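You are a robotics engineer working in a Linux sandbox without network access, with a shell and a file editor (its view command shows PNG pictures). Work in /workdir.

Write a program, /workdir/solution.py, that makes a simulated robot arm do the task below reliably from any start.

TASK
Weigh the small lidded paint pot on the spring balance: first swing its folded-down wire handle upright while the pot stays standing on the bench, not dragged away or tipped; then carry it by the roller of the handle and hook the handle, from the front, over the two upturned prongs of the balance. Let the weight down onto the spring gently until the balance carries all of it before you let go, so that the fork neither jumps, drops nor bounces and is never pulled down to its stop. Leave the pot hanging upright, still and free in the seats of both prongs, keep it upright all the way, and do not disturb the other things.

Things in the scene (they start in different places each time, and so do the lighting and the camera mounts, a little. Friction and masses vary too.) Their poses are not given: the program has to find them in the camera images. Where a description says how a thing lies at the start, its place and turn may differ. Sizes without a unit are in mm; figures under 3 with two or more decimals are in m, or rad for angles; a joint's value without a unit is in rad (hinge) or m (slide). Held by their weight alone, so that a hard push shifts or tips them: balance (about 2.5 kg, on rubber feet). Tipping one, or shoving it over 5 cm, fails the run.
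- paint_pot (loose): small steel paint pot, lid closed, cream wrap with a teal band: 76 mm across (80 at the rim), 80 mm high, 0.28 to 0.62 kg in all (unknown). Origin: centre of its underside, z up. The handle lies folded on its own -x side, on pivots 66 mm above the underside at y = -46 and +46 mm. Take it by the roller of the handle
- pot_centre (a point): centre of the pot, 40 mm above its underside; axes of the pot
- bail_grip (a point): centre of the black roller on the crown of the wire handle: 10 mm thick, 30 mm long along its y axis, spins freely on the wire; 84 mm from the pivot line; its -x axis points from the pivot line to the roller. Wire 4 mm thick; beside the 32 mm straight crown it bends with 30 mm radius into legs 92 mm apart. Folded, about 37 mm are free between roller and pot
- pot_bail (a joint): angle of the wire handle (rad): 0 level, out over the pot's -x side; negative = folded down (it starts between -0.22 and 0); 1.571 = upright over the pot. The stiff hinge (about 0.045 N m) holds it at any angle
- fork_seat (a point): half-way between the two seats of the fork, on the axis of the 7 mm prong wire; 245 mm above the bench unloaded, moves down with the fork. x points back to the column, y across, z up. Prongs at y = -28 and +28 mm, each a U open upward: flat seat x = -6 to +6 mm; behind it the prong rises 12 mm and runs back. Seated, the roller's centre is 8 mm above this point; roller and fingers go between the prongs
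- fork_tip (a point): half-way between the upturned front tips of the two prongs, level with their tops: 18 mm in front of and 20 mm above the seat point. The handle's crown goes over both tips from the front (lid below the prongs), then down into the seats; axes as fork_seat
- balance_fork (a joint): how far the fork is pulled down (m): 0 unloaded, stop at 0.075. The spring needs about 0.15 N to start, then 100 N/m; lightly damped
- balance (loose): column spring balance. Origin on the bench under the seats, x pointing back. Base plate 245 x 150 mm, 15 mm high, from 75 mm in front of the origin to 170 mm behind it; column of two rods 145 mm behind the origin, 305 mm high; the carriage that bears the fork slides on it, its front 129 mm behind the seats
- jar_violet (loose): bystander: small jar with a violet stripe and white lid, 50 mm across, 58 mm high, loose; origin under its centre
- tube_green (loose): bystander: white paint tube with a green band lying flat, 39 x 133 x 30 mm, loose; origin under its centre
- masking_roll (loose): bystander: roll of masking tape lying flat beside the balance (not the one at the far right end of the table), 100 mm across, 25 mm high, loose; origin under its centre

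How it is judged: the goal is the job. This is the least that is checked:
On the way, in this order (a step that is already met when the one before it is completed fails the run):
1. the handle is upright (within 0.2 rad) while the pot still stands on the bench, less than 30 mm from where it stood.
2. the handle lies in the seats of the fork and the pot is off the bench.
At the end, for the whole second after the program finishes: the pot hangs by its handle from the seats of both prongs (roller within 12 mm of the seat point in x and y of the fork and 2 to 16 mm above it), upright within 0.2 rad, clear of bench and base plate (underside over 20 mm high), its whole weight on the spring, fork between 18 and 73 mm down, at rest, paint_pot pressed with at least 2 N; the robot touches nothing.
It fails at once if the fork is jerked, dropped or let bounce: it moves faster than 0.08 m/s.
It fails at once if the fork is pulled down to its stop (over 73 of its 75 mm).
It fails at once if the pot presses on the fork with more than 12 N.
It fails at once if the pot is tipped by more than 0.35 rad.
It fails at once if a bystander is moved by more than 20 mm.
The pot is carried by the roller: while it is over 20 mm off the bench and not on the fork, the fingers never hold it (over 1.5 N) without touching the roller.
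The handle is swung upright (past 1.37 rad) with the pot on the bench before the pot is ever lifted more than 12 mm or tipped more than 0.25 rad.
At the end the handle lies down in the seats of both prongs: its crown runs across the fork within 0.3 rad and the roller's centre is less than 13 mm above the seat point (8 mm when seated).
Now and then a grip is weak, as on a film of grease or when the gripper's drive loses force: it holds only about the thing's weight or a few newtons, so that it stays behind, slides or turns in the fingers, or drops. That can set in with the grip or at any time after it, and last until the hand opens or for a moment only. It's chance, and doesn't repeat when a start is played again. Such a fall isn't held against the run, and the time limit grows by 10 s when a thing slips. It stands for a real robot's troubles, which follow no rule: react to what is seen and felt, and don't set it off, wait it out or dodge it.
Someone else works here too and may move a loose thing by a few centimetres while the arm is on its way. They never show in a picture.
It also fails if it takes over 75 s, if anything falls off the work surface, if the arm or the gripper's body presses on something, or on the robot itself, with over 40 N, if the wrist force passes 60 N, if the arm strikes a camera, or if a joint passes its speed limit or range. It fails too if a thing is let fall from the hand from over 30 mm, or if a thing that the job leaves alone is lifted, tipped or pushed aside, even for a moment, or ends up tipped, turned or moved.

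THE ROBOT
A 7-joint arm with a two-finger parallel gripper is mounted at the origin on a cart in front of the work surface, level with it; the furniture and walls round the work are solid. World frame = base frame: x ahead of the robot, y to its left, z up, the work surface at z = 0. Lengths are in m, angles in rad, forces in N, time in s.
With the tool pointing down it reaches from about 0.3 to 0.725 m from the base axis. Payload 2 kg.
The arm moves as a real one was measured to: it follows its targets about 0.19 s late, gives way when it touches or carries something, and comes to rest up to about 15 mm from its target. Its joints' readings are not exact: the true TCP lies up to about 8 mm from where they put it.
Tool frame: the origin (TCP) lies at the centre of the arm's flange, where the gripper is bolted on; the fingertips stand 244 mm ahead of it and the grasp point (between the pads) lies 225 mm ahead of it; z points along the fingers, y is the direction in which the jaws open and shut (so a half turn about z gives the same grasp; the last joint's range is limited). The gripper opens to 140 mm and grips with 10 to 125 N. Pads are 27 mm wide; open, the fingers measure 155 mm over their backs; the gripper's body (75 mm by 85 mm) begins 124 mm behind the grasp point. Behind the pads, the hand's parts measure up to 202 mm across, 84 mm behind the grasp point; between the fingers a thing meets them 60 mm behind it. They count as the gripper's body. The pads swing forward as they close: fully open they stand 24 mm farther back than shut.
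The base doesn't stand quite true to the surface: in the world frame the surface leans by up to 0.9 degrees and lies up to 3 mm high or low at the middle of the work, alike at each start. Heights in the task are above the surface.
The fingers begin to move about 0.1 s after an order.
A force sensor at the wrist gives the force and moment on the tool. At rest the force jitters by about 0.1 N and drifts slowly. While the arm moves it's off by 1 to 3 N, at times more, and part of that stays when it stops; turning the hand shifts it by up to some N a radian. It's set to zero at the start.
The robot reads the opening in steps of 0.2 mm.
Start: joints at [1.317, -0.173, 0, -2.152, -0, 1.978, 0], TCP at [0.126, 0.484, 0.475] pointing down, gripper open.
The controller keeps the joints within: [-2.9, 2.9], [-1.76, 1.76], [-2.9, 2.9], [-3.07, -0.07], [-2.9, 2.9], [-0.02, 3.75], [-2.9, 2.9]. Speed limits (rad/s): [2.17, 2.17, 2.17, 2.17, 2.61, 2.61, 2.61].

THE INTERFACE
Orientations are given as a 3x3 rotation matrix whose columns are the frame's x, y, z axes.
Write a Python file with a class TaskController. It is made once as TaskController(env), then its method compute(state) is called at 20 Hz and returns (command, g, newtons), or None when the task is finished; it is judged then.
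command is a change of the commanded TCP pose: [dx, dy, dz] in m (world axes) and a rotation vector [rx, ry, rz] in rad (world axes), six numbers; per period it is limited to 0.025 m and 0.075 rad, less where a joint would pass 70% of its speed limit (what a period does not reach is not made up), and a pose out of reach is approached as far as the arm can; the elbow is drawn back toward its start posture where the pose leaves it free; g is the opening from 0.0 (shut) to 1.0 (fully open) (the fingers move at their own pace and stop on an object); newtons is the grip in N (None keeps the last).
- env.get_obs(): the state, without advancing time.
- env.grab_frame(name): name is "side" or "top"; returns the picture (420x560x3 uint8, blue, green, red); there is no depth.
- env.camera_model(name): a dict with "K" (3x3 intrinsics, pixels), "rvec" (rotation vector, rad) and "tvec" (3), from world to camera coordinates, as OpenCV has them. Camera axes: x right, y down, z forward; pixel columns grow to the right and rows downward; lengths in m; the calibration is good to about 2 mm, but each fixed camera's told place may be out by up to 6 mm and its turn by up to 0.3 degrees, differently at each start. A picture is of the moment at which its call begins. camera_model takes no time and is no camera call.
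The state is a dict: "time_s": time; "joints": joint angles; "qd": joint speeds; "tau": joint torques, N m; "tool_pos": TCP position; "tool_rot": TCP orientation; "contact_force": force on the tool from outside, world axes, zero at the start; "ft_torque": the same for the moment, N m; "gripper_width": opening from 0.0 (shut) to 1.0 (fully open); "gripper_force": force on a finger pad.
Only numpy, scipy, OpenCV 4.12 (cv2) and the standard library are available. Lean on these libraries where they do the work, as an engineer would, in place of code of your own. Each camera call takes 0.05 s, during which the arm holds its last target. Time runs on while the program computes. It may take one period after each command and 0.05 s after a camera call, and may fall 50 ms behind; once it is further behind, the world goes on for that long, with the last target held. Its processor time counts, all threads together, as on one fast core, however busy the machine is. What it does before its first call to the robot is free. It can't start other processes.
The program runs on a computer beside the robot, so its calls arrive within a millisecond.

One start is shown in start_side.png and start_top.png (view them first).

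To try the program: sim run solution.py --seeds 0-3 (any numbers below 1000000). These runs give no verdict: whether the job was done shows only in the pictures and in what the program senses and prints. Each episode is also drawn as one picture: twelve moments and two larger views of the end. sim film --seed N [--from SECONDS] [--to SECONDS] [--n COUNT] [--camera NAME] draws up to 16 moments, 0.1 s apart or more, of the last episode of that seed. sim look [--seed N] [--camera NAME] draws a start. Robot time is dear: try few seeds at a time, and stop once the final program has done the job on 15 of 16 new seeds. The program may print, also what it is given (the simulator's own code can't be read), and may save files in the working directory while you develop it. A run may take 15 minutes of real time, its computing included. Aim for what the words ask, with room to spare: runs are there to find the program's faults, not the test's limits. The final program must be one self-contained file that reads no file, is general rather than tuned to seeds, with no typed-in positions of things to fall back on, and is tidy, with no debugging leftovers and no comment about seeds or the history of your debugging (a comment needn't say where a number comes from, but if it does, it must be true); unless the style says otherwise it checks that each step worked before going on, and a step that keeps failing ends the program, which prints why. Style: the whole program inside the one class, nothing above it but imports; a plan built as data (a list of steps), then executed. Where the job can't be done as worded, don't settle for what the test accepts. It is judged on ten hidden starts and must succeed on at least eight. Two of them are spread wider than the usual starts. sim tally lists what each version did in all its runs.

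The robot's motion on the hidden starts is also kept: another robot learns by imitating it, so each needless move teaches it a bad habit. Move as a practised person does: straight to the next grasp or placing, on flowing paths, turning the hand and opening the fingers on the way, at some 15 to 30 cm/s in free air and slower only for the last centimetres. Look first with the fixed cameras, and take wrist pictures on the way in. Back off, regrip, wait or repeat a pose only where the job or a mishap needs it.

View /workdir/start_side.png

View /workdir/start_top.png

```bash
cd /workdir; ls -la; sim --help; sim run --help; sim look --help; sim film --help; nproc; python3 -c "import cv2,scipy,numpy;print(cv2.__version__,scipy.__version__,numpy.__version__)"; pip list 2>/dev/null
```

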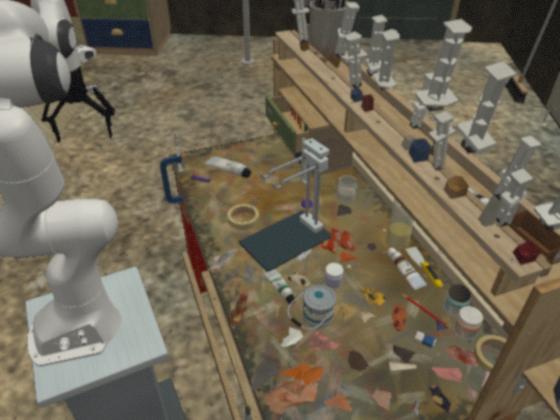

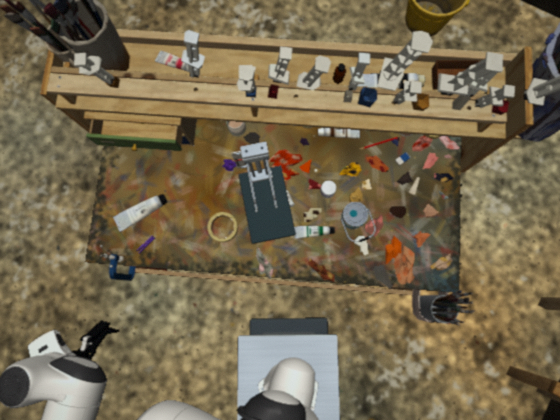

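```text
total 752
drwxr-xr-x  3 agent agent   4096 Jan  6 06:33 .
drwxr-xr-x 23 root  root    4096 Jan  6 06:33 ..
drwxr-xr-x  2 agent agent   4096 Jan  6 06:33 pics
-rw-r--r--  1 agent agent 372953 Jan  1  1970 start_side.png
-rw-r--r--  1 agent agent 377836 Jan  1  1970 start_top.png
usage: sim [-h] {run,look,film,tally} ...

positional arguments:
  {run,look,film,tally}

options:
  -h, --help            show this help message and exit
usage: sim run [-h] [--seeds SEEDS] [--film] program

positional arguments:
  program

options:
  -h, --help     show this help message and exit
  --seeds SEEDS
  --film
usage: sim look [-h] [--seed SEED] [--camera CAMERA]

options:
  -h, --help       show this help message and exit
  --seed SEED
  --camera CAMERA
usage: sim film [-h] [--seed SEED] [--from START] [--to STOP] [--n N]
                [--camera CAMERA]

options:
  -h, --help       show this help message and exit
  --seed SEED
  --from START
  --to STOP
  --n N
  --camera CAMERA
4
4.12.0 1.16.1 2.3.5
```

```bash
cd /workdir; python3 -c "
import cv2
a=cv2.imread('start_side.png')[120:360,200:400];b=cv2.imread('start_top.png')[100:280,190:400]
a=cv2.resize(a,None,fx=4,fy=4,interpolation=cv2.INTER_CUBIC);b=cv2.resize(b,None,fx=5.333,fy=5.333,interpolation=cv2.INTER_CUBIC)
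import numpy as np
cv2.imwrite('z.png',np.hstack([a,b[:960]]))"; sim look --seed 1; sim tally; ls pics
```

View /workdir/z.png

```text
picture: /workdir/pics/look_1.png
no runs yet
look_1.png
```

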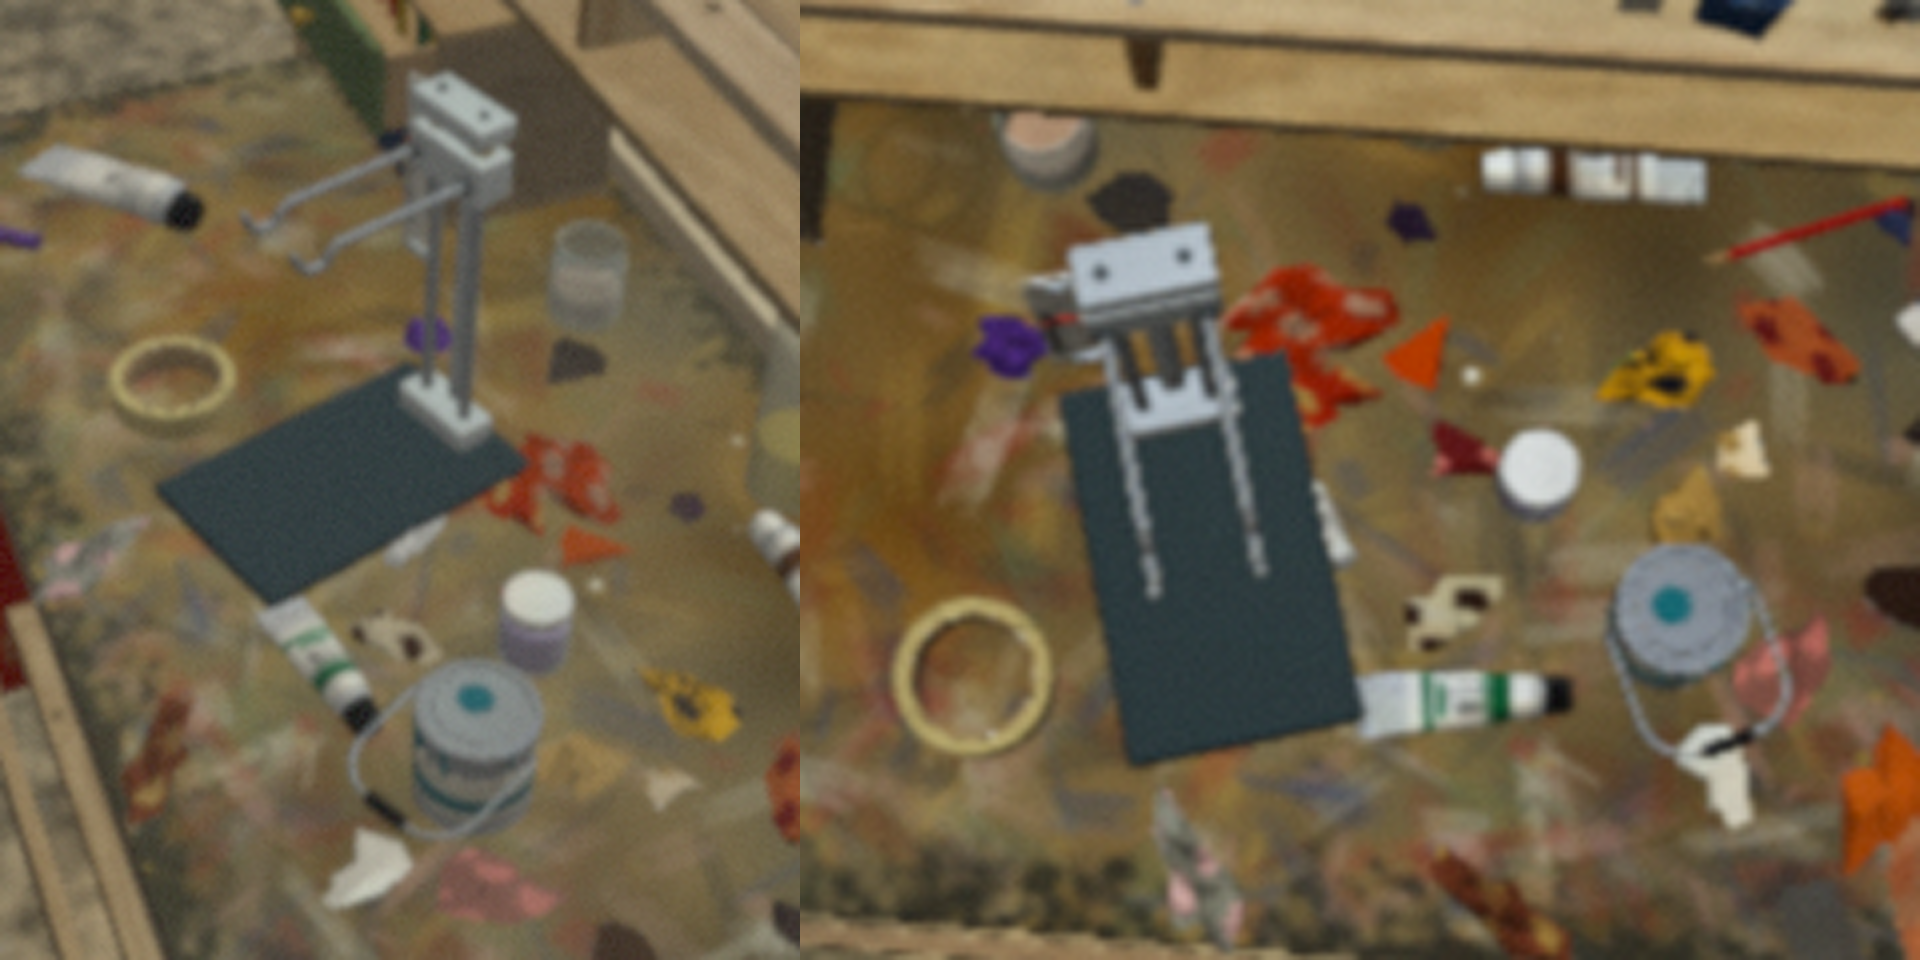

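View /workdir/pics/look_1.png

```bash
cd /workdir; mkdir -p data; cat > grab.py <<'E'
import numpy as np, cv2, pickle, time, os
class TaskController:
    def __init__(s, env):
        s.env=env
    def compute(s, st):
        e=s.env
        d={'st':st}
        for n in ('side','top'):
            d[n]=[e.grab_frame(n) for _ in range(3)]
            d[n+'_cam']=e.camera_model(n)
        k=len(os.listdir('/workdir/data'))
        pickle.dump(d,open('/workdir/data/s%02d.pkl'%k,'wb'))
        if k==0: print(st, d['side_cam'], d['top_cam'], e.get_obs()['time_s'])
        return None
E
time sim run grab.py --seeds 0-1; ls data pics
```

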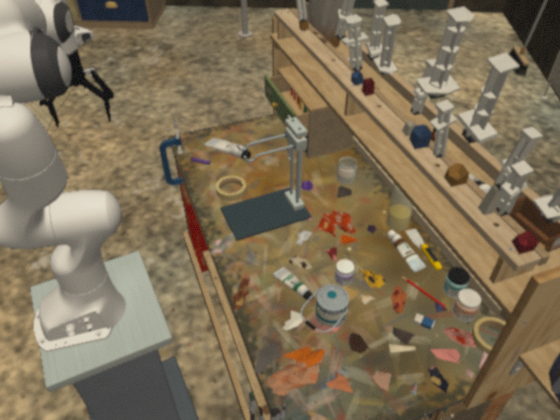

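```text
seed 0: ran (1.6 s)
  peaks (forces smoothed over 0.04 s; joint_speed as a share of its limit): {'wrist_N': 0.06, 'joint_speed': 0.0}
seed 1: ran (1.6 s)
  peaks (forces smoothed over 0.04 s; joint_speed as a share of its limit): {'wrist_N': 0.06, 'joint_speed': 0.0}
  printed:
    {'time_s': 0.0, 'joints': array([ 1.31700182e+00, -1.70873359e-01,  2.13236041e-06, -2.15155952e+00,
            2.82501802e-06,  1.97825547e+00, -4.43343767e-06]), 'qd': array([-0.00264211, -0.00046249,  0.00355684,  0.0028542 ,  0.00219124,
            0.00230433,  0.00123513]), 'tau': array([  0.08651612, -25.71037492,  -0.05042103,  24.16153504,
             0.66869552,   2.63175987,   0.04906099]), 'tool_pos': array([0.12563173, 0.48434456, 0.47388585]), 'tool_rot': array([[ 2.51072735e-01,  9.67968030e-01, -6.12449979e-04],
           [ 9.67965172e-01, -2.51073482e-01, -2.35227078e-03],
           [-2.43069286e-03, -2.23919014e-06, -9.99997046e-01]]), 'contact_force': array([0., 0., 0.]), 'ft_torque': array([ 0.00436219, -0.00998048,  0.00295283]), 'gripper_force': 0.0, 'gripper_width': 0.9999642857142856} {'K': array([[495.57165758,   0.        , 274.47513373],
           [  0.        , 495.57165758, 209.71781177],
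           [  0.        ,   0.        ,   1.        ]]), 'rvec': array([ 2.2878844 , -0.5293535 ,  0.22233317]), 'tvec': array([-0.46117119,  0.25717401,  1.27906048])} {'K': array([[449.70848659,   0.        , 280.93743382],
           [  0.        , 449.70848659, 209.72684137],
           [  0.        ,   0.        ,   1.        ]]), 'rvec': array([ 2.13215624, -2.17128576,  0.17370144]), 'tvec': array([0.01200917, 0.50990215, 1.40259297])} 0.3
2 run
data:
s00.pkl
s01.pkl

pics:
look_1.png

real	0m5.057s
user	0m0.027s
sys	0m0.000s
```

```bash
cd /workdir; rm data/*; cat > grab.py <<'E'
import numpy as np, cv2, pickle
class TaskController:
    def __init__(s, env):
        s.env=env
    def compute(s, st):
        e=s.env
        d={'st':st}
        for n in ('side','top'):
            d[n]=[e.grab_frame(n) for _ in range(2)]
            d[n+'_cam']=e.camera_model(n)
        k='%06d'%(abs(d['top_cam']['tvec'][2])*1e9%1e6)
        pickle.dump(d,open('/workdir/data/%s.pkl'%k,'wb'))
        print('ID',k)
        return None
E
sim run grab.py --seeds 0-15 > log.txt; python3 - <<'E'
import re,os,pickle,cv2,numpy as np
t=open('log.txt').read()
for s,k in re.findall(r'seed (\d+):.*?ID (\d+)',t,re.S):
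    os.rename(f'data/{k}.pkl',f'data/s{int(s):02d}.pkl')
T=[];S=[]
for i in range(16):
    d=pickle.load(open(f'data/s{i:02d}.pkl','rb'))
    o=[]
    for n in('side','top'):
        c=d[n+'_cam'];R=cv2.Rodrigues(c['rvec'])[0];o+=[(-R.T@c['tvec']).round(3),c['K'][0,0].round(1)]
    print(i,*o,d['st']['joints'].round(4),(d['top'][0].astype(float)-d['top'][1]).std().round(2))
    T.append(cv2.resize(d['top'][0][90:300,130:450],None,fx=1.5,fy=1.5,interpolation=cv2.INTER_CUBIC));S.append(cv2.resize(d['side'][0][100:380,150:430],None,fx=1.5,fy=1.5,interpolation=cv2.INTER_CUBIC))
for n,L in(('T',T),('S',S)):cv2.imwrite(n+'.png',np.vstack([np.hstack(L[i:i+4]) for i in range(0,16,4)]))
E
```

View /workdir/T.png

View /workdir/S.png

```text
0 [ 0.073 -0.876  1.048] 495.6 [0.3   0.036 1.466] 449.7 [ 1.317  -0.1709  0.     -2.1515 -0.      1.9782  0.    ] 1.96
1 [ 0.091 -0.871  1.072] 495.6 [0.3   0.025 1.462] 449.7 [ 1.317  -0.1709  0.     -2.1516  0.      1.9783 -0.    ] 2.0
2 [ 0.096 -0.876  1.067] 495.6 [0.286 0.018 1.491] 449.7 [ 1.317  -0.1709  0.     -2.1516 -0.      1.9783  0.    ] 1.97
3 [ 0.073 -0.878  1.063] 495.6 [0.301 0.018 1.486] 449.7 [ 1.317  -0.1709 -0.     -2.1516  0.      1.9783  0.    ] 1.99
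4 [ 0.081 -0.869  1.073] 495.6 [0.302 0.024 1.458] 449.7 [ 1.317  -0.1709  0.     -2.1515  0.      1.9782 -0.    ] 2.0
5 [ 0.103 -0.88   1.057] 495.6 [0.275 0.024 1.49 ] 449.7 [ 1.317  -0.1709  0.     -2.1516  0.      1.9782 -0.    ] 2.01
6 [ 0.076 -0.881  1.074] 495.6 [0.283 0.006 1.487] 449.7 [ 1.317  -0.1709  0.     -2.1516 -0.      1.9783 -0.    ] 2.0
7 [ 0.075 -0.895  1.042] 495.6 [0.3   0.036 1.457] 449.7 [ 1.317  -0.1709  0.     -2.1516  0.      1.9782 -0.    ] 2.02
8 [ 0.101 -0.867  1.065] 495.6 [0.275 0.031 1.481] 449.7 [ 1.317  -0.1709 -0.     -2.1515  0.      1.9783  0.    ] 2.01
9 [ 0.091 -0.895  1.057] 495.6 [0.272 0.019 1.488] 449.7 [ 1.317  -0.1709  0.     -2.1515 -0.      1.9783  0.    ] 1.99
10 [ 0.088 -0.856  1.048] 495.6 [0.289 0.02  1.492] 449.7 [ 1.317  -0.1709  0.     -2.1515  0.      1.9782 -0.    ] 1.96
11 [ 0.078 -0.879  1.054] 495.6 [0.277 0.022 1.46 ] 449.7 [ 1.317  -0.1709 -0.     -2.1516  0.      1.9783 -0.    ] 2.0
12 [ 0.096 -0.889  1.069] 495.6 [0.281 0.016 1.491] 449.7 [ 1.317  -0.1709 -0.     -2.1516  0.      1.9783  0.    ] 2.01
13 [ 0.101 -0.895  1.053] 495.6 [0.301 0.009 1.468] 449.7 [ 1.317  -0.1709  0.     -2.1515  0.      1.9782 -0.    ] 1.96
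14 [ 0.106 -0.862  1.053] 495.6 [0.276 0.019 1.46 ] 449.7 [ 1.317  -0.1709 -0.     -2.1516  0.      1.9783  0.    ] 1.96
15 [ 0.108 -0.893  1.065] 495.6 [0.28  0.007 1.459] 449.7 [ 1.317  -0.1709 -0.     -2.1515 -0.      1.9783  0.    ] 1.96
```

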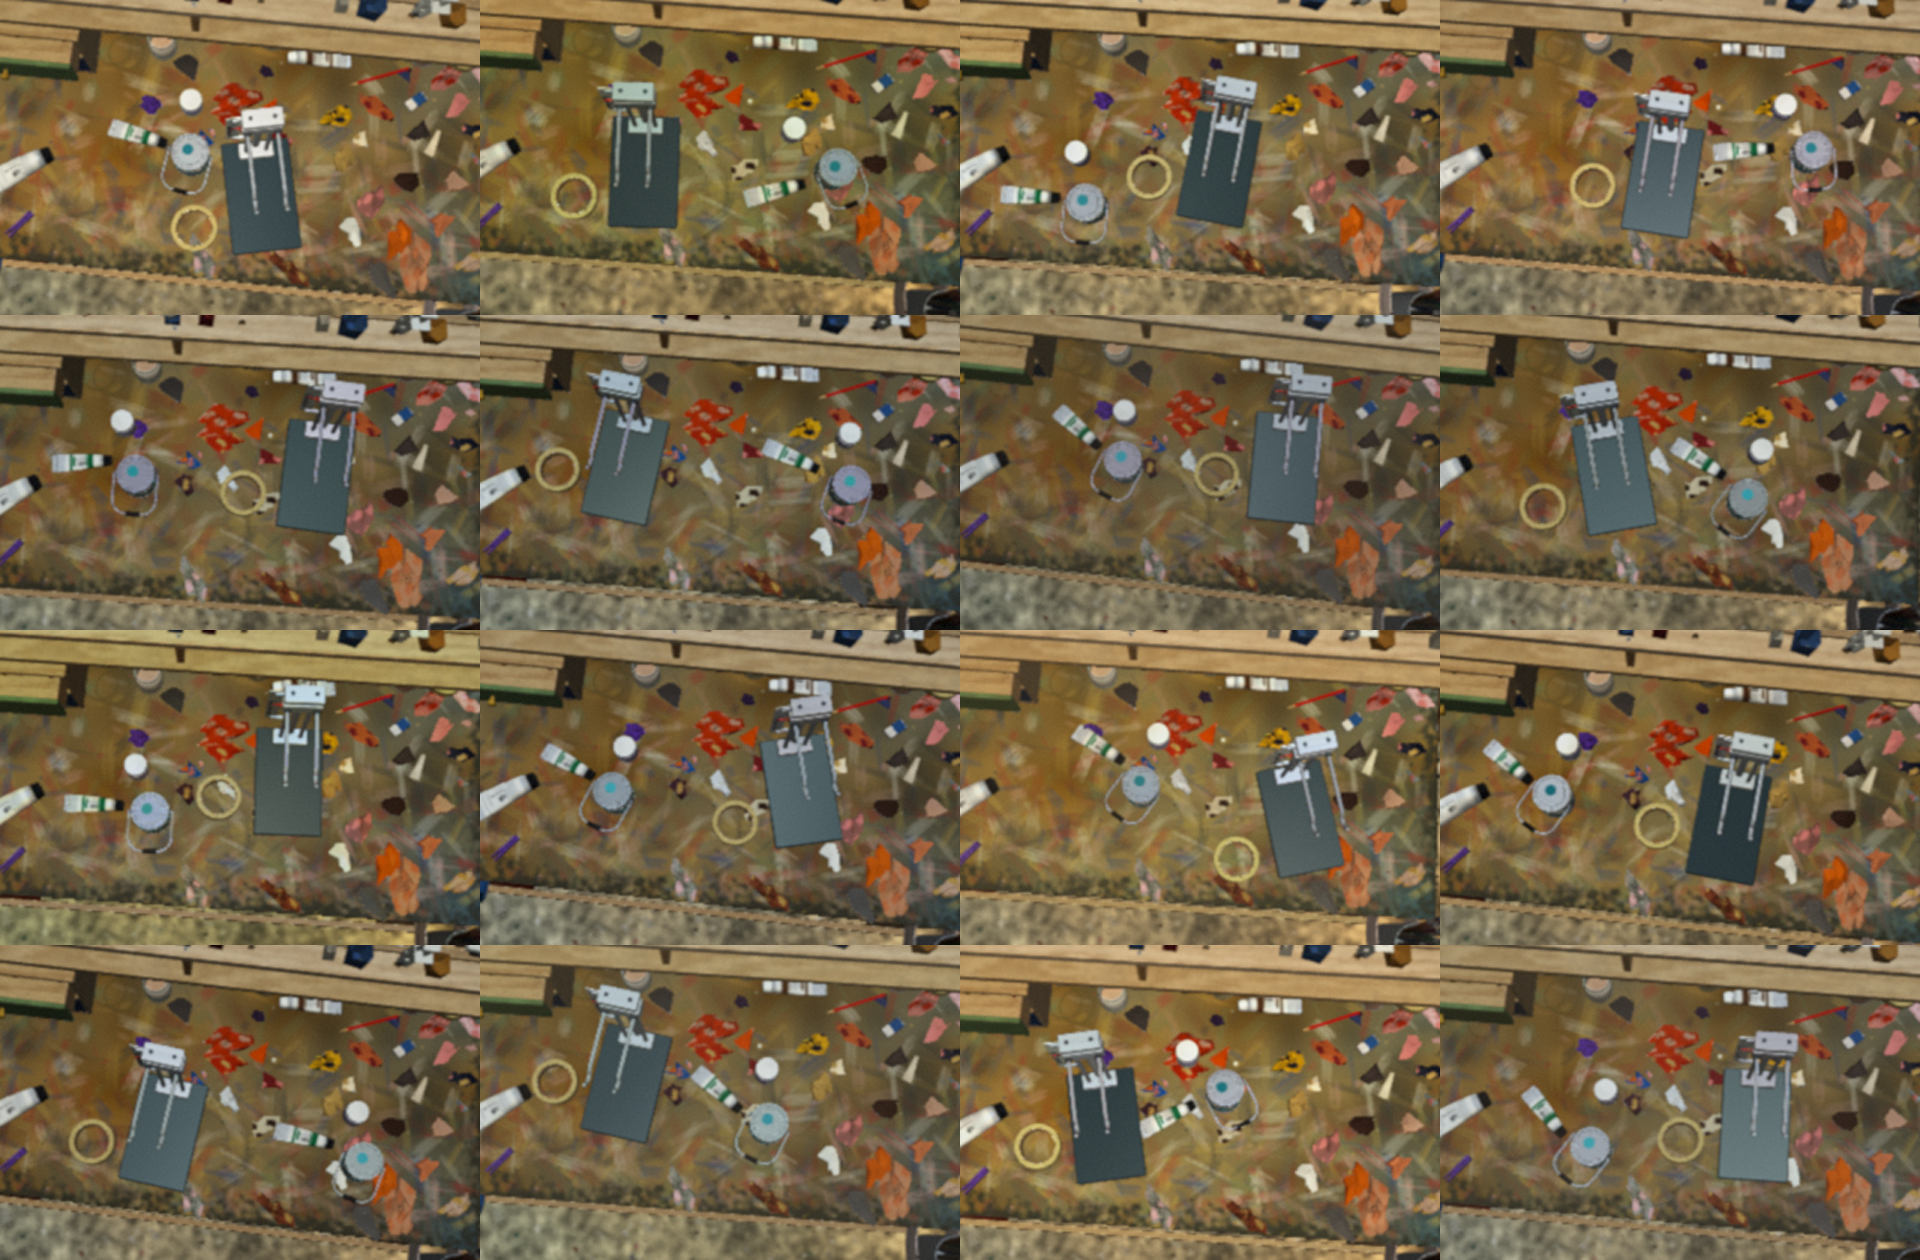

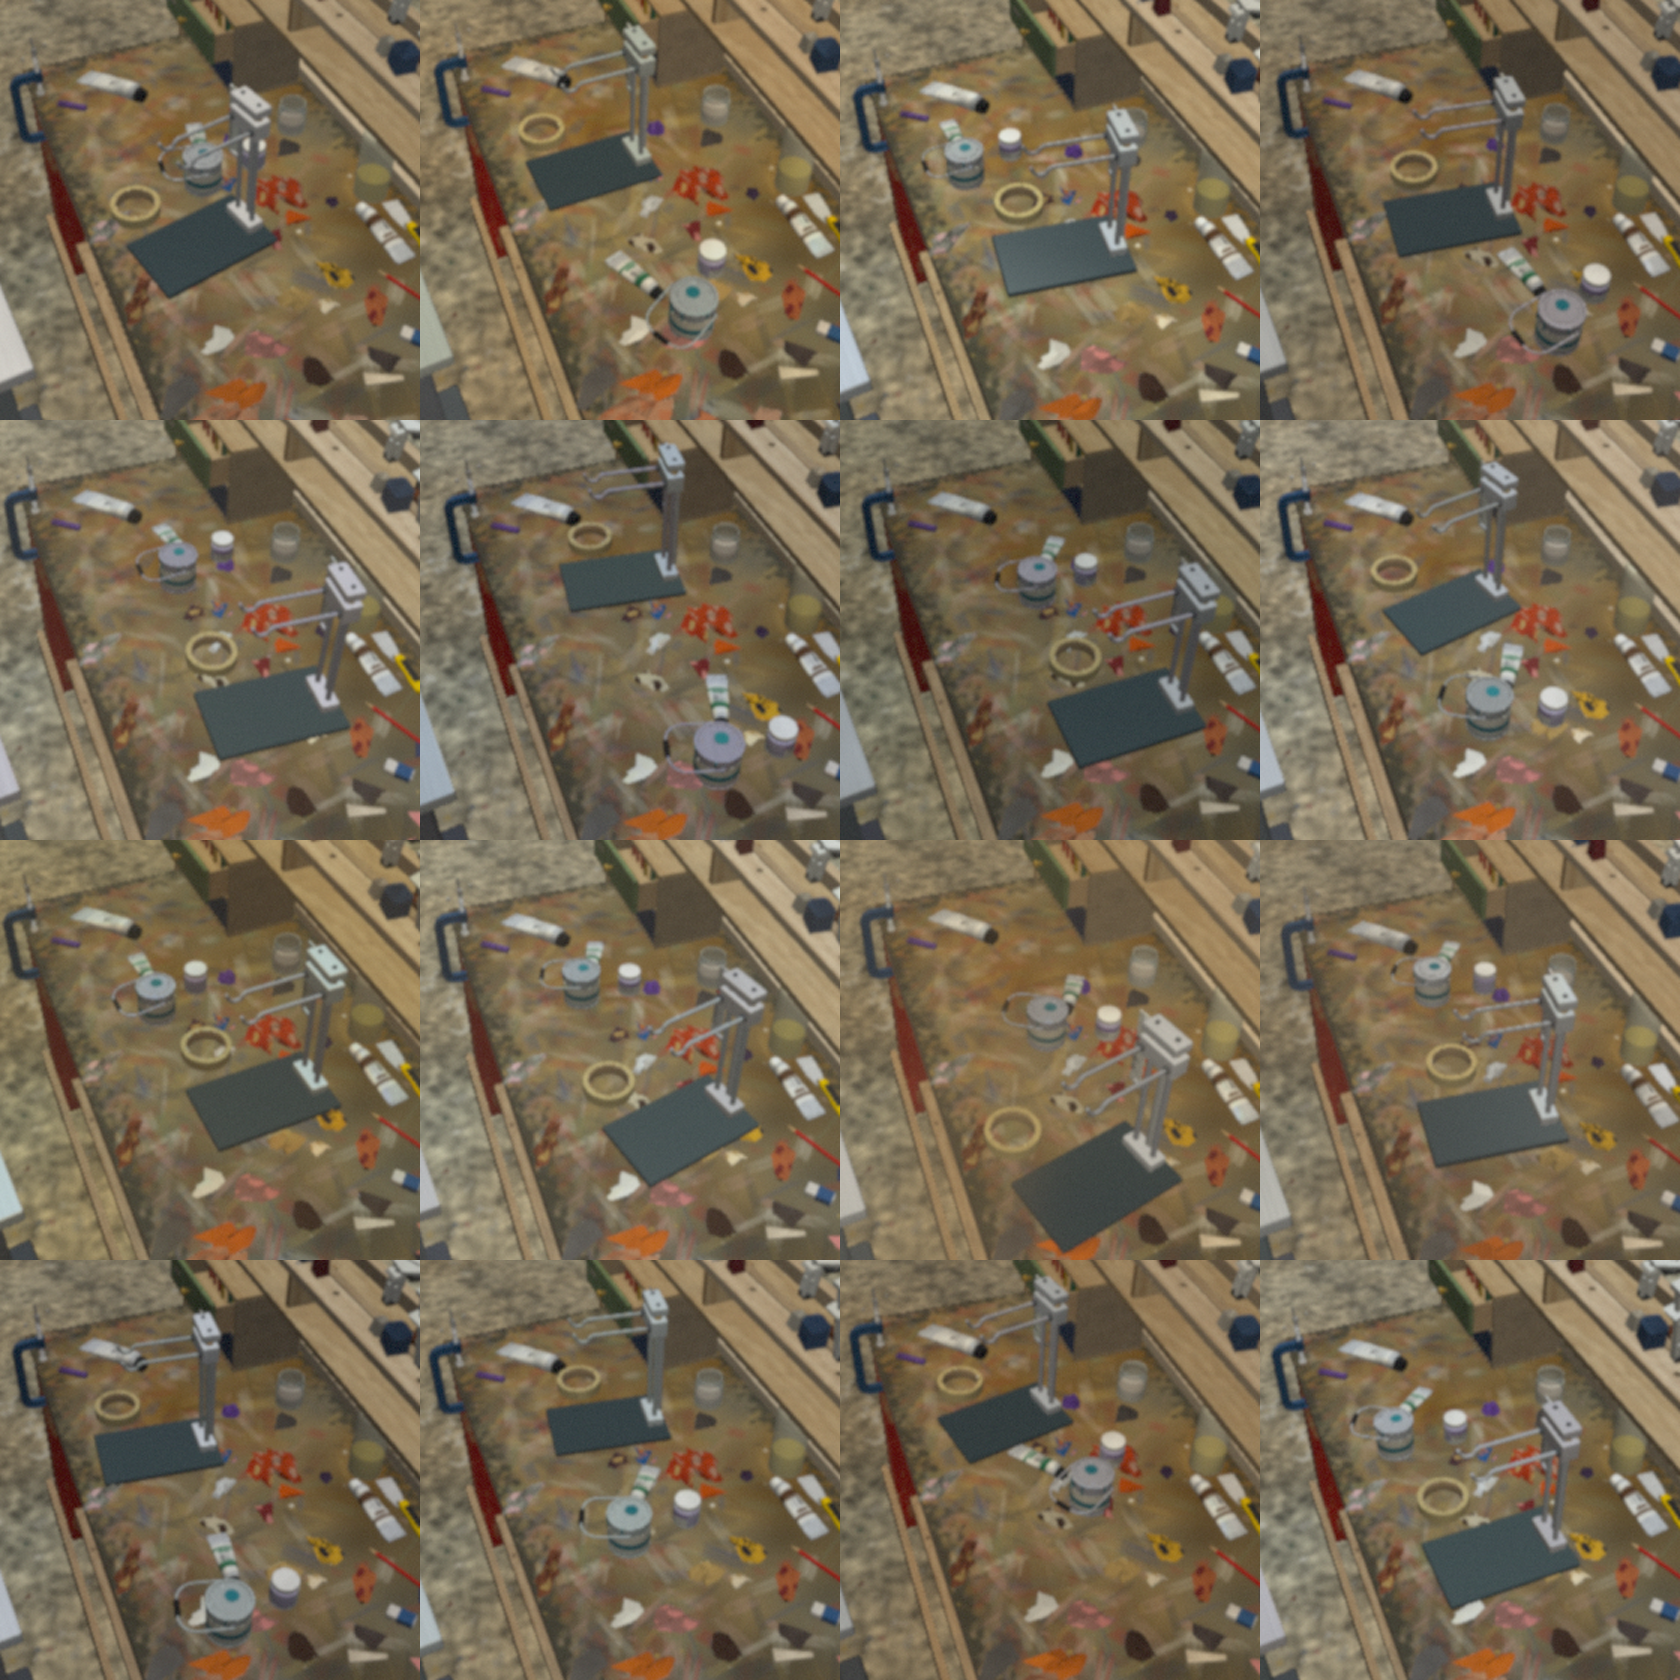

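```bash
cd /workdir; python3 - <<'E'
import pickle,cv2,numpy as np
rows=[]
for i in (0,8,10,11):
    d=pickle.load(open(f'data/s{i:02d}.pkl','rb'))
    r=[]
    for im in (d['top'][0][110:290,170:410],d['side'][0][130:370,170:410]):
        f=cv2.GaussianBlur(im.astype(np.float32),(0,0),0.6);b,g,R=cv2.split(f);s=b+g+R+30
        c=(R-b)/s
        for x in (im,cv2.cvtColor(np.clip(200-c*700,0,255).astype(np.uint8),cv2.COLOR_GRAY2BGR)):
            r.append(cv2.resize(x,(int(x.shape[1]*400/x.shape[0]),400),interpolation=cv2.INTER_CUBIC))
    rows.append(np.hstack(r))
cv2.imwrite('z.png',np.vstack(rows))
d=pickle.load(open(f'data/s08.pkl','rb'))
m=lambda L:np.mean(L,0).astype(np.uint8)
z=lambda x,k:cv2.resize(x,None,fx=k,fy=k,interpolation=cv2.INTER_CUBIC)
d2=pickle.load(open(f'data/s05.pkl','rb'))
cv2.imwrite('z2.png',np.vstack([np.hstack([z(m(d['top'])[190:250,200:260],10),z(m(d['top'])[115:175,300:360],10),z(m(d['top'])[160:220,300:360],10)]),np.hstack([z(m(d2['side'])[285:360,305:380],8),z(m(d['side'])[165:240,295:370],8),z(m(d['side'])[165:240,340:415],8)])]))
E
```

View /workdir/z.png

View /workdir/z2.png

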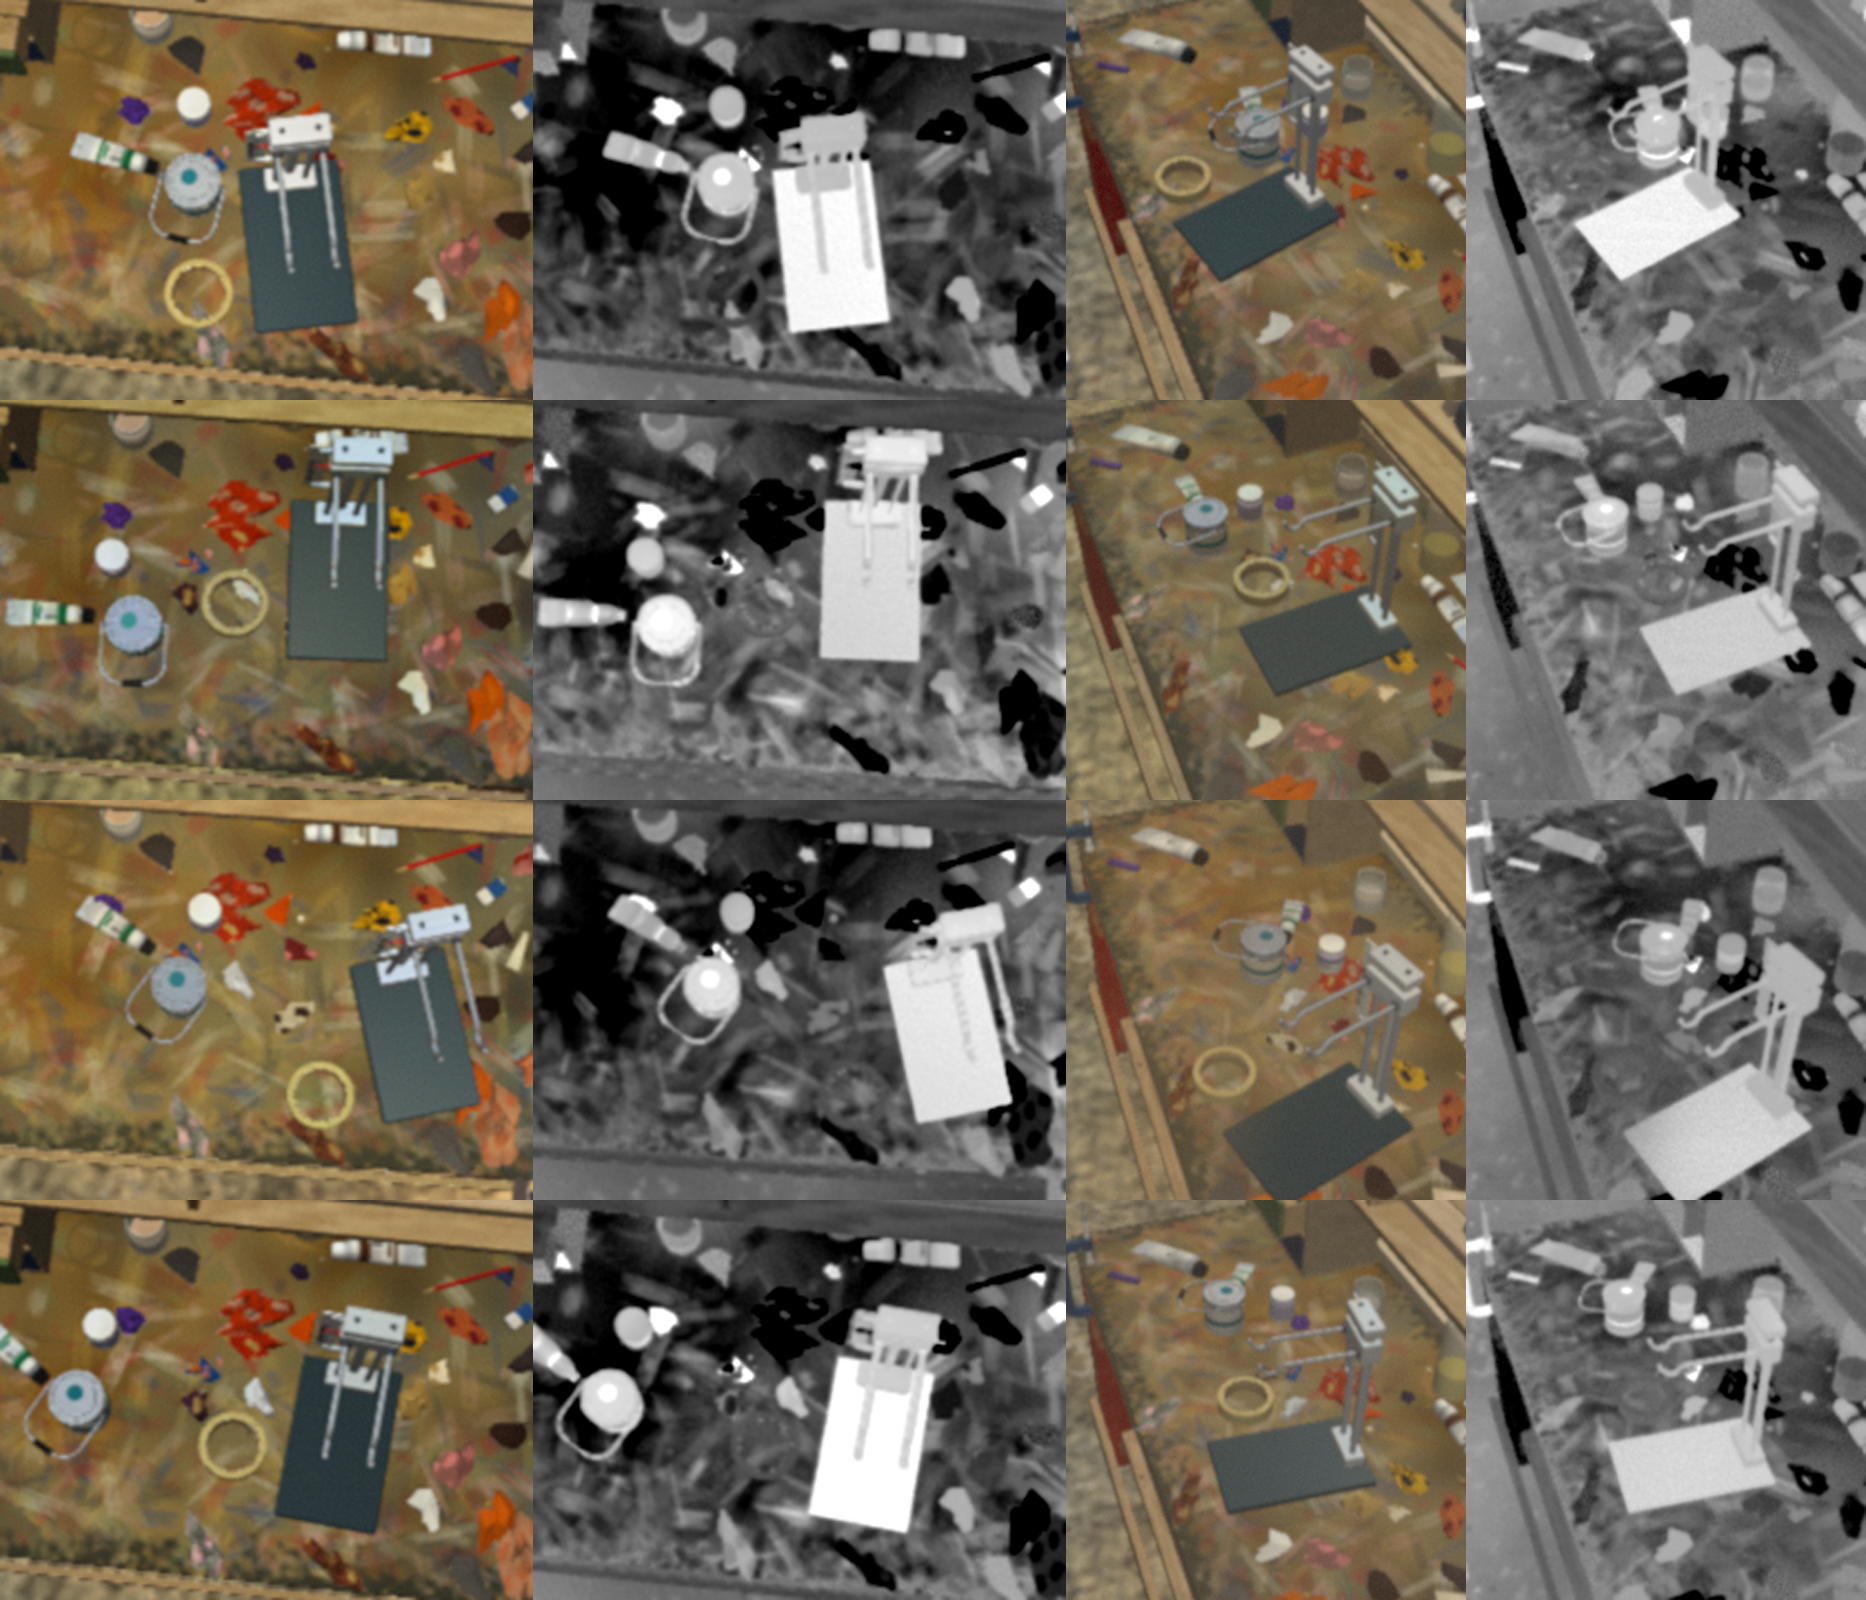

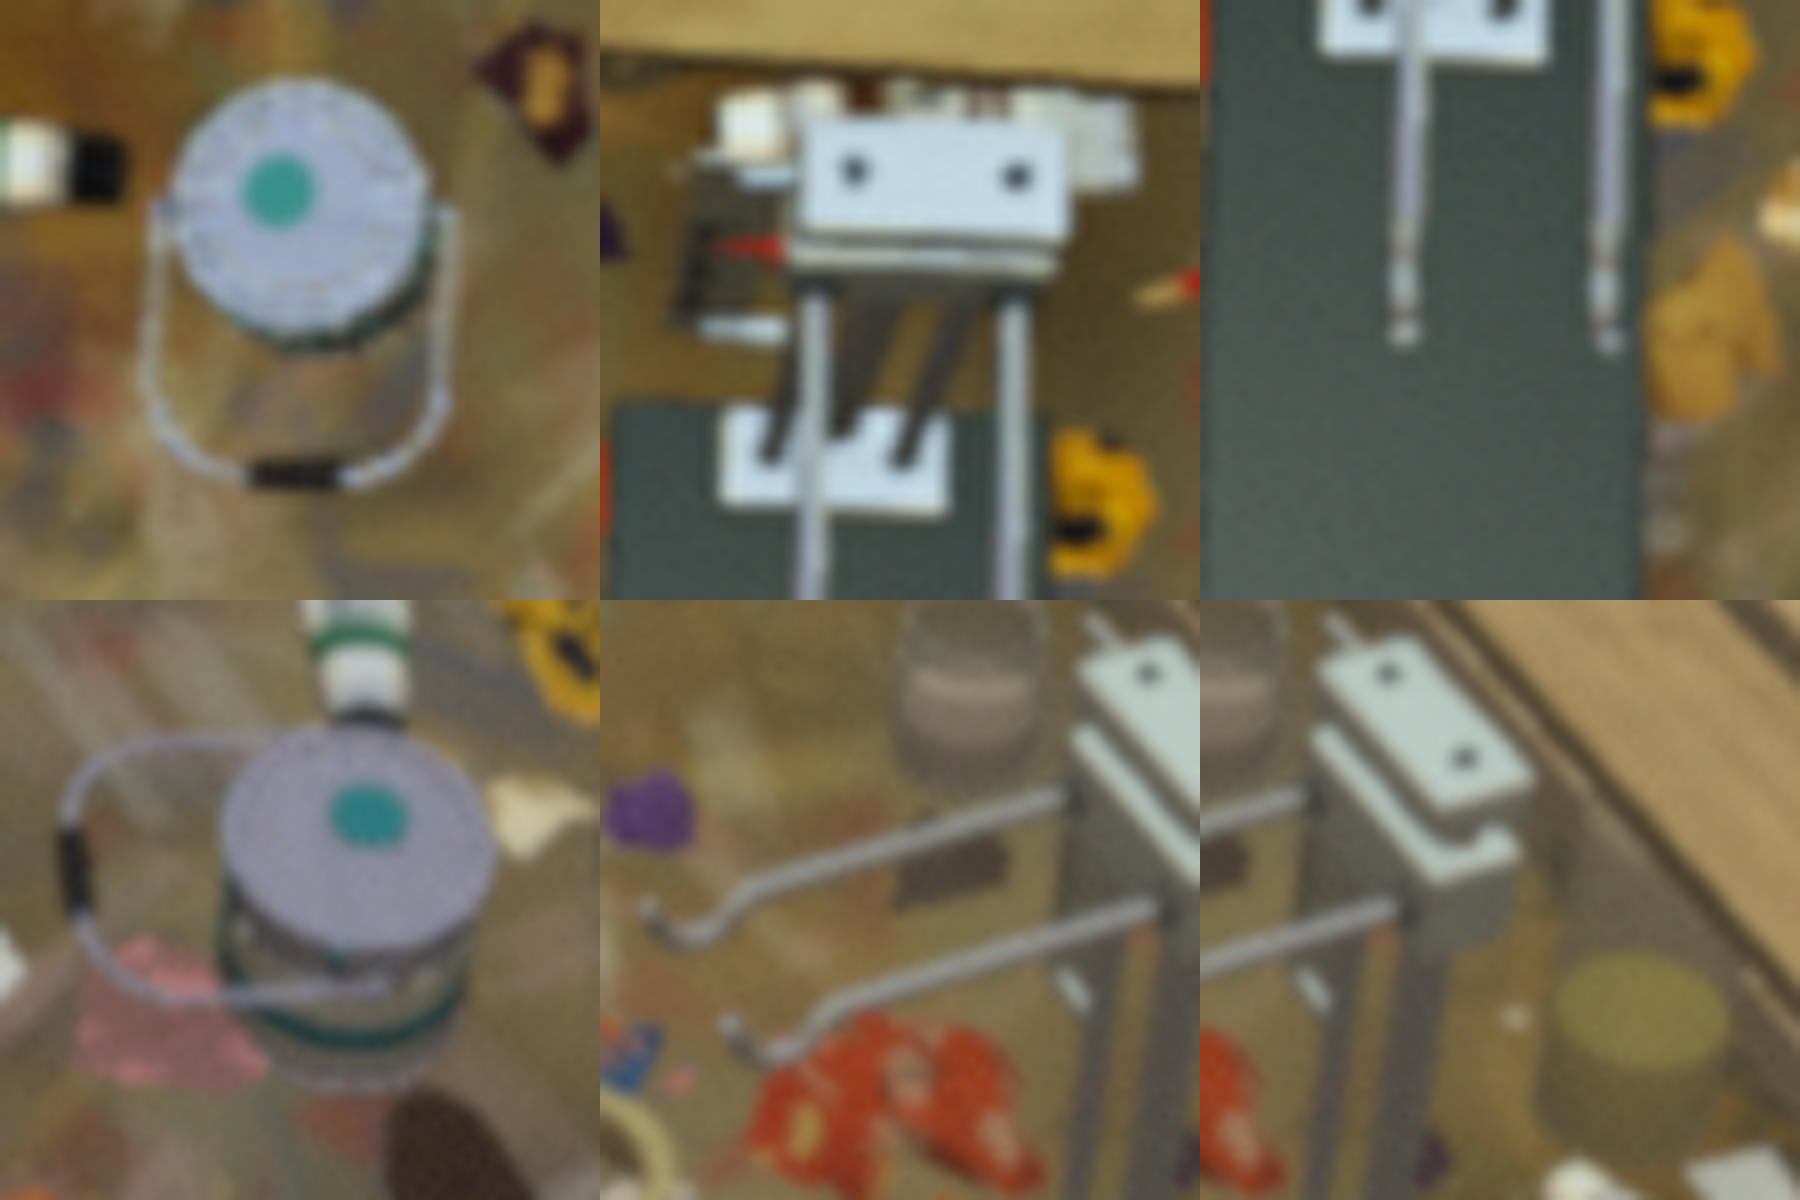

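```bash
cd /workdir; cat > vis.py <<'E'
import numpy as np, cv2, pickle, time
from scipy.spatial.transform import Rotation as Rot
def cam(c): return dict(K=c['K'],R=cv2.Rodrigues(c['rvec'])[0],t=c['tvec'])
def proj(c,P):
    q=(P@c['R'].T+c['t'])@c['K'].T
    return q[...,:2]/q[...,2:]
def sample(im,uv):
    sh=uv.shape[:-1]; m=uv.reshape(-1,sh[-1],2).astype(np.float32)
    return cv2.remap(im,m,None,cv2.INTER_LINEAR,borderMode=cv2.BORDER_REPLICATE).reshape(sh+im.shape[2:])
def rz(a): c,s=np.cos(a),np.sin(a); return np.array([[c,-s,0],[s,c,0],[0,0,1]])
def feats(im):
    b,g,r=cv2.split(im.astype(np.float32)); s=b+g+r+30
    return dict(blue=b,cool=b-r,dark=-(r+g)/2,grey=np.clip((0.11-(r-b)/s)/0.07,0,1),teal=(g-r)/s)
def grid(step,z):
    X,Y=np.meshgrid(np.arange(.25,.85,step),np.arange(-.55,.55,step),indexing='ij')
    return np.dstack([X,Y,np.full_like(X,z)])
def coarse_bal(F,C):
    G=grid(.006,.015)
    m=sum(sample(F[n]['grey'],proj(C[n],G)) for n in F)/len(F)
    k=np.arange(-29,30)*.006; X,Y=np.meshgrid(k,k,indexing='ij'); best=(-1,)
    for a in np.arange(-.9,.91,.075):
        u=X*np.cos(a)+Y*np.sin(a); v=-X*np.sin(a)+Y*np.cos(a)
        d=np.maximum(abs(u)-.1225,abs(v)-.075)
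        i=d<0; o=(d>0)&(d<.02)
        s=cv2.filter2D(m,-1,(i/i.sum()-o/o.sum()).astype(np.float32))
        j=np.unravel_index(s.argmax(),s.shape)
        if s[j]>best[0]: best=(s[j],G[j][:2]-.0475*np.array([np.cos(a),np.sin(a)]),a)
    return best
def coarse_pot(F,C):
    G=grid(.003,.08); k=np.arange(-12,13)*.003; r=np.hypot(*np.meshgrid(k,k))
    i=(r<.009)*1.;o=((r>.016)&(r<.029))*1.;i/=i.sum();o/=o.sum();tot=0
    for n in F:
        uv=proj(C[n],G); t=sample(F[n]['teal'],uv); g=sample(F[n]['grey'],uv)
        s=np.clip(cv2.filter2D(t,-1,i)-cv2.dilate(t,(o>0).astype(np.uint8)),0,1)*cv2.filter2D(g,-1,o)
        if n=='top': st=s
        tot=tot+cv2.GaussianBlur(cv2.dilate(s,np.ones((7,7),np.uint8)),(0,0),1.5)
    j=np.unravel_index(tot.argmax(),tot.shape); t2=tot.copy(); t2[max(j[0]-15,0):j[0]+15,max(j[1]-15,0):j[1]+15]=0
    return tot[j],G[j][:2],t2.max()
if __name__=='__main__':
  for i in range(16):
    d=pickle.load(open(f'data/s{i:02d}.pkl','rb'))
    t=time.time()
    C={n:cam(d[n+'_cam']) for n in('top','side')};F={n:feats(d[n][0]) for n in C}
    print(i,np.round(np.hstack(coarse_bal(F,C)),3),np.round(np.hstack(coarse_pot(F,C)),3),round(time.time()-t,3))
E
python3 vis.py
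```

```text
0 [ 0.82   0.467 -0.056  0.075] [0.229 0.601 0.104 0.083] 0.055
1 [ 0.718  0.491  0.132 -0.075] [ 0.364  0.532 -0.268  0.075] 0.049
2 [ 0.775  0.516 -0.053 -0.225] [0.3   0.487 0.233 0.075] 0.048
3 [ 0.837  0.485  0.021 -0.15 ] [ 0.393  0.586 -0.295  0.102] 0.047
4 [ 0.751  0.551 -0.195 -0.15 ] [0.339 0.601 0.191 0.082] 0.047
5 [ 0.765  0.564  0.199 -0.225] [ 0.406  0.559 -0.298  0.116] 0.046
6 [ 0.753  0.551 -0.21  -0.075] [0.299 0.598 0.146 0.056] 0.047
7 [0.819 0.521 0.091 0.15 ] [ 0.356  0.511 -0.181  0.099] 0.046
8 [ 0.84   0.563 -0.144 -0.075] [0.27  0.541 0.164 0.07 ] 0.047
9 [ 0.72   0.539 -0.191  0.15 ] [0.235 0.571 0.233 0.069] 0.048
10 [ 0.822  0.461 -0.269  0.15 ] [0.242 0.589 0.089 0.055] 0.048
11 [ 0.746  0.479 -0.117 -0.15 ] [0.298 0.583 0.257 0.071] 0.048
12 [ 0.749  0.474  0.151 -0.225] [ 0.339  0.466 -0.283  0.103] 0.046
13 [ 0.718  0.571  0.202 -0.3  ] [ 0.286  0.523 -0.109  0.091] 0.047
14 [0.719 0.509 0.184 0.075] [ 0.369  0.622 -0.064  0.089] 0.047
15 [ 0.719  0.491 -0.174 -0.075] [0.317 0.493 0.176 0.063] 0.045
```

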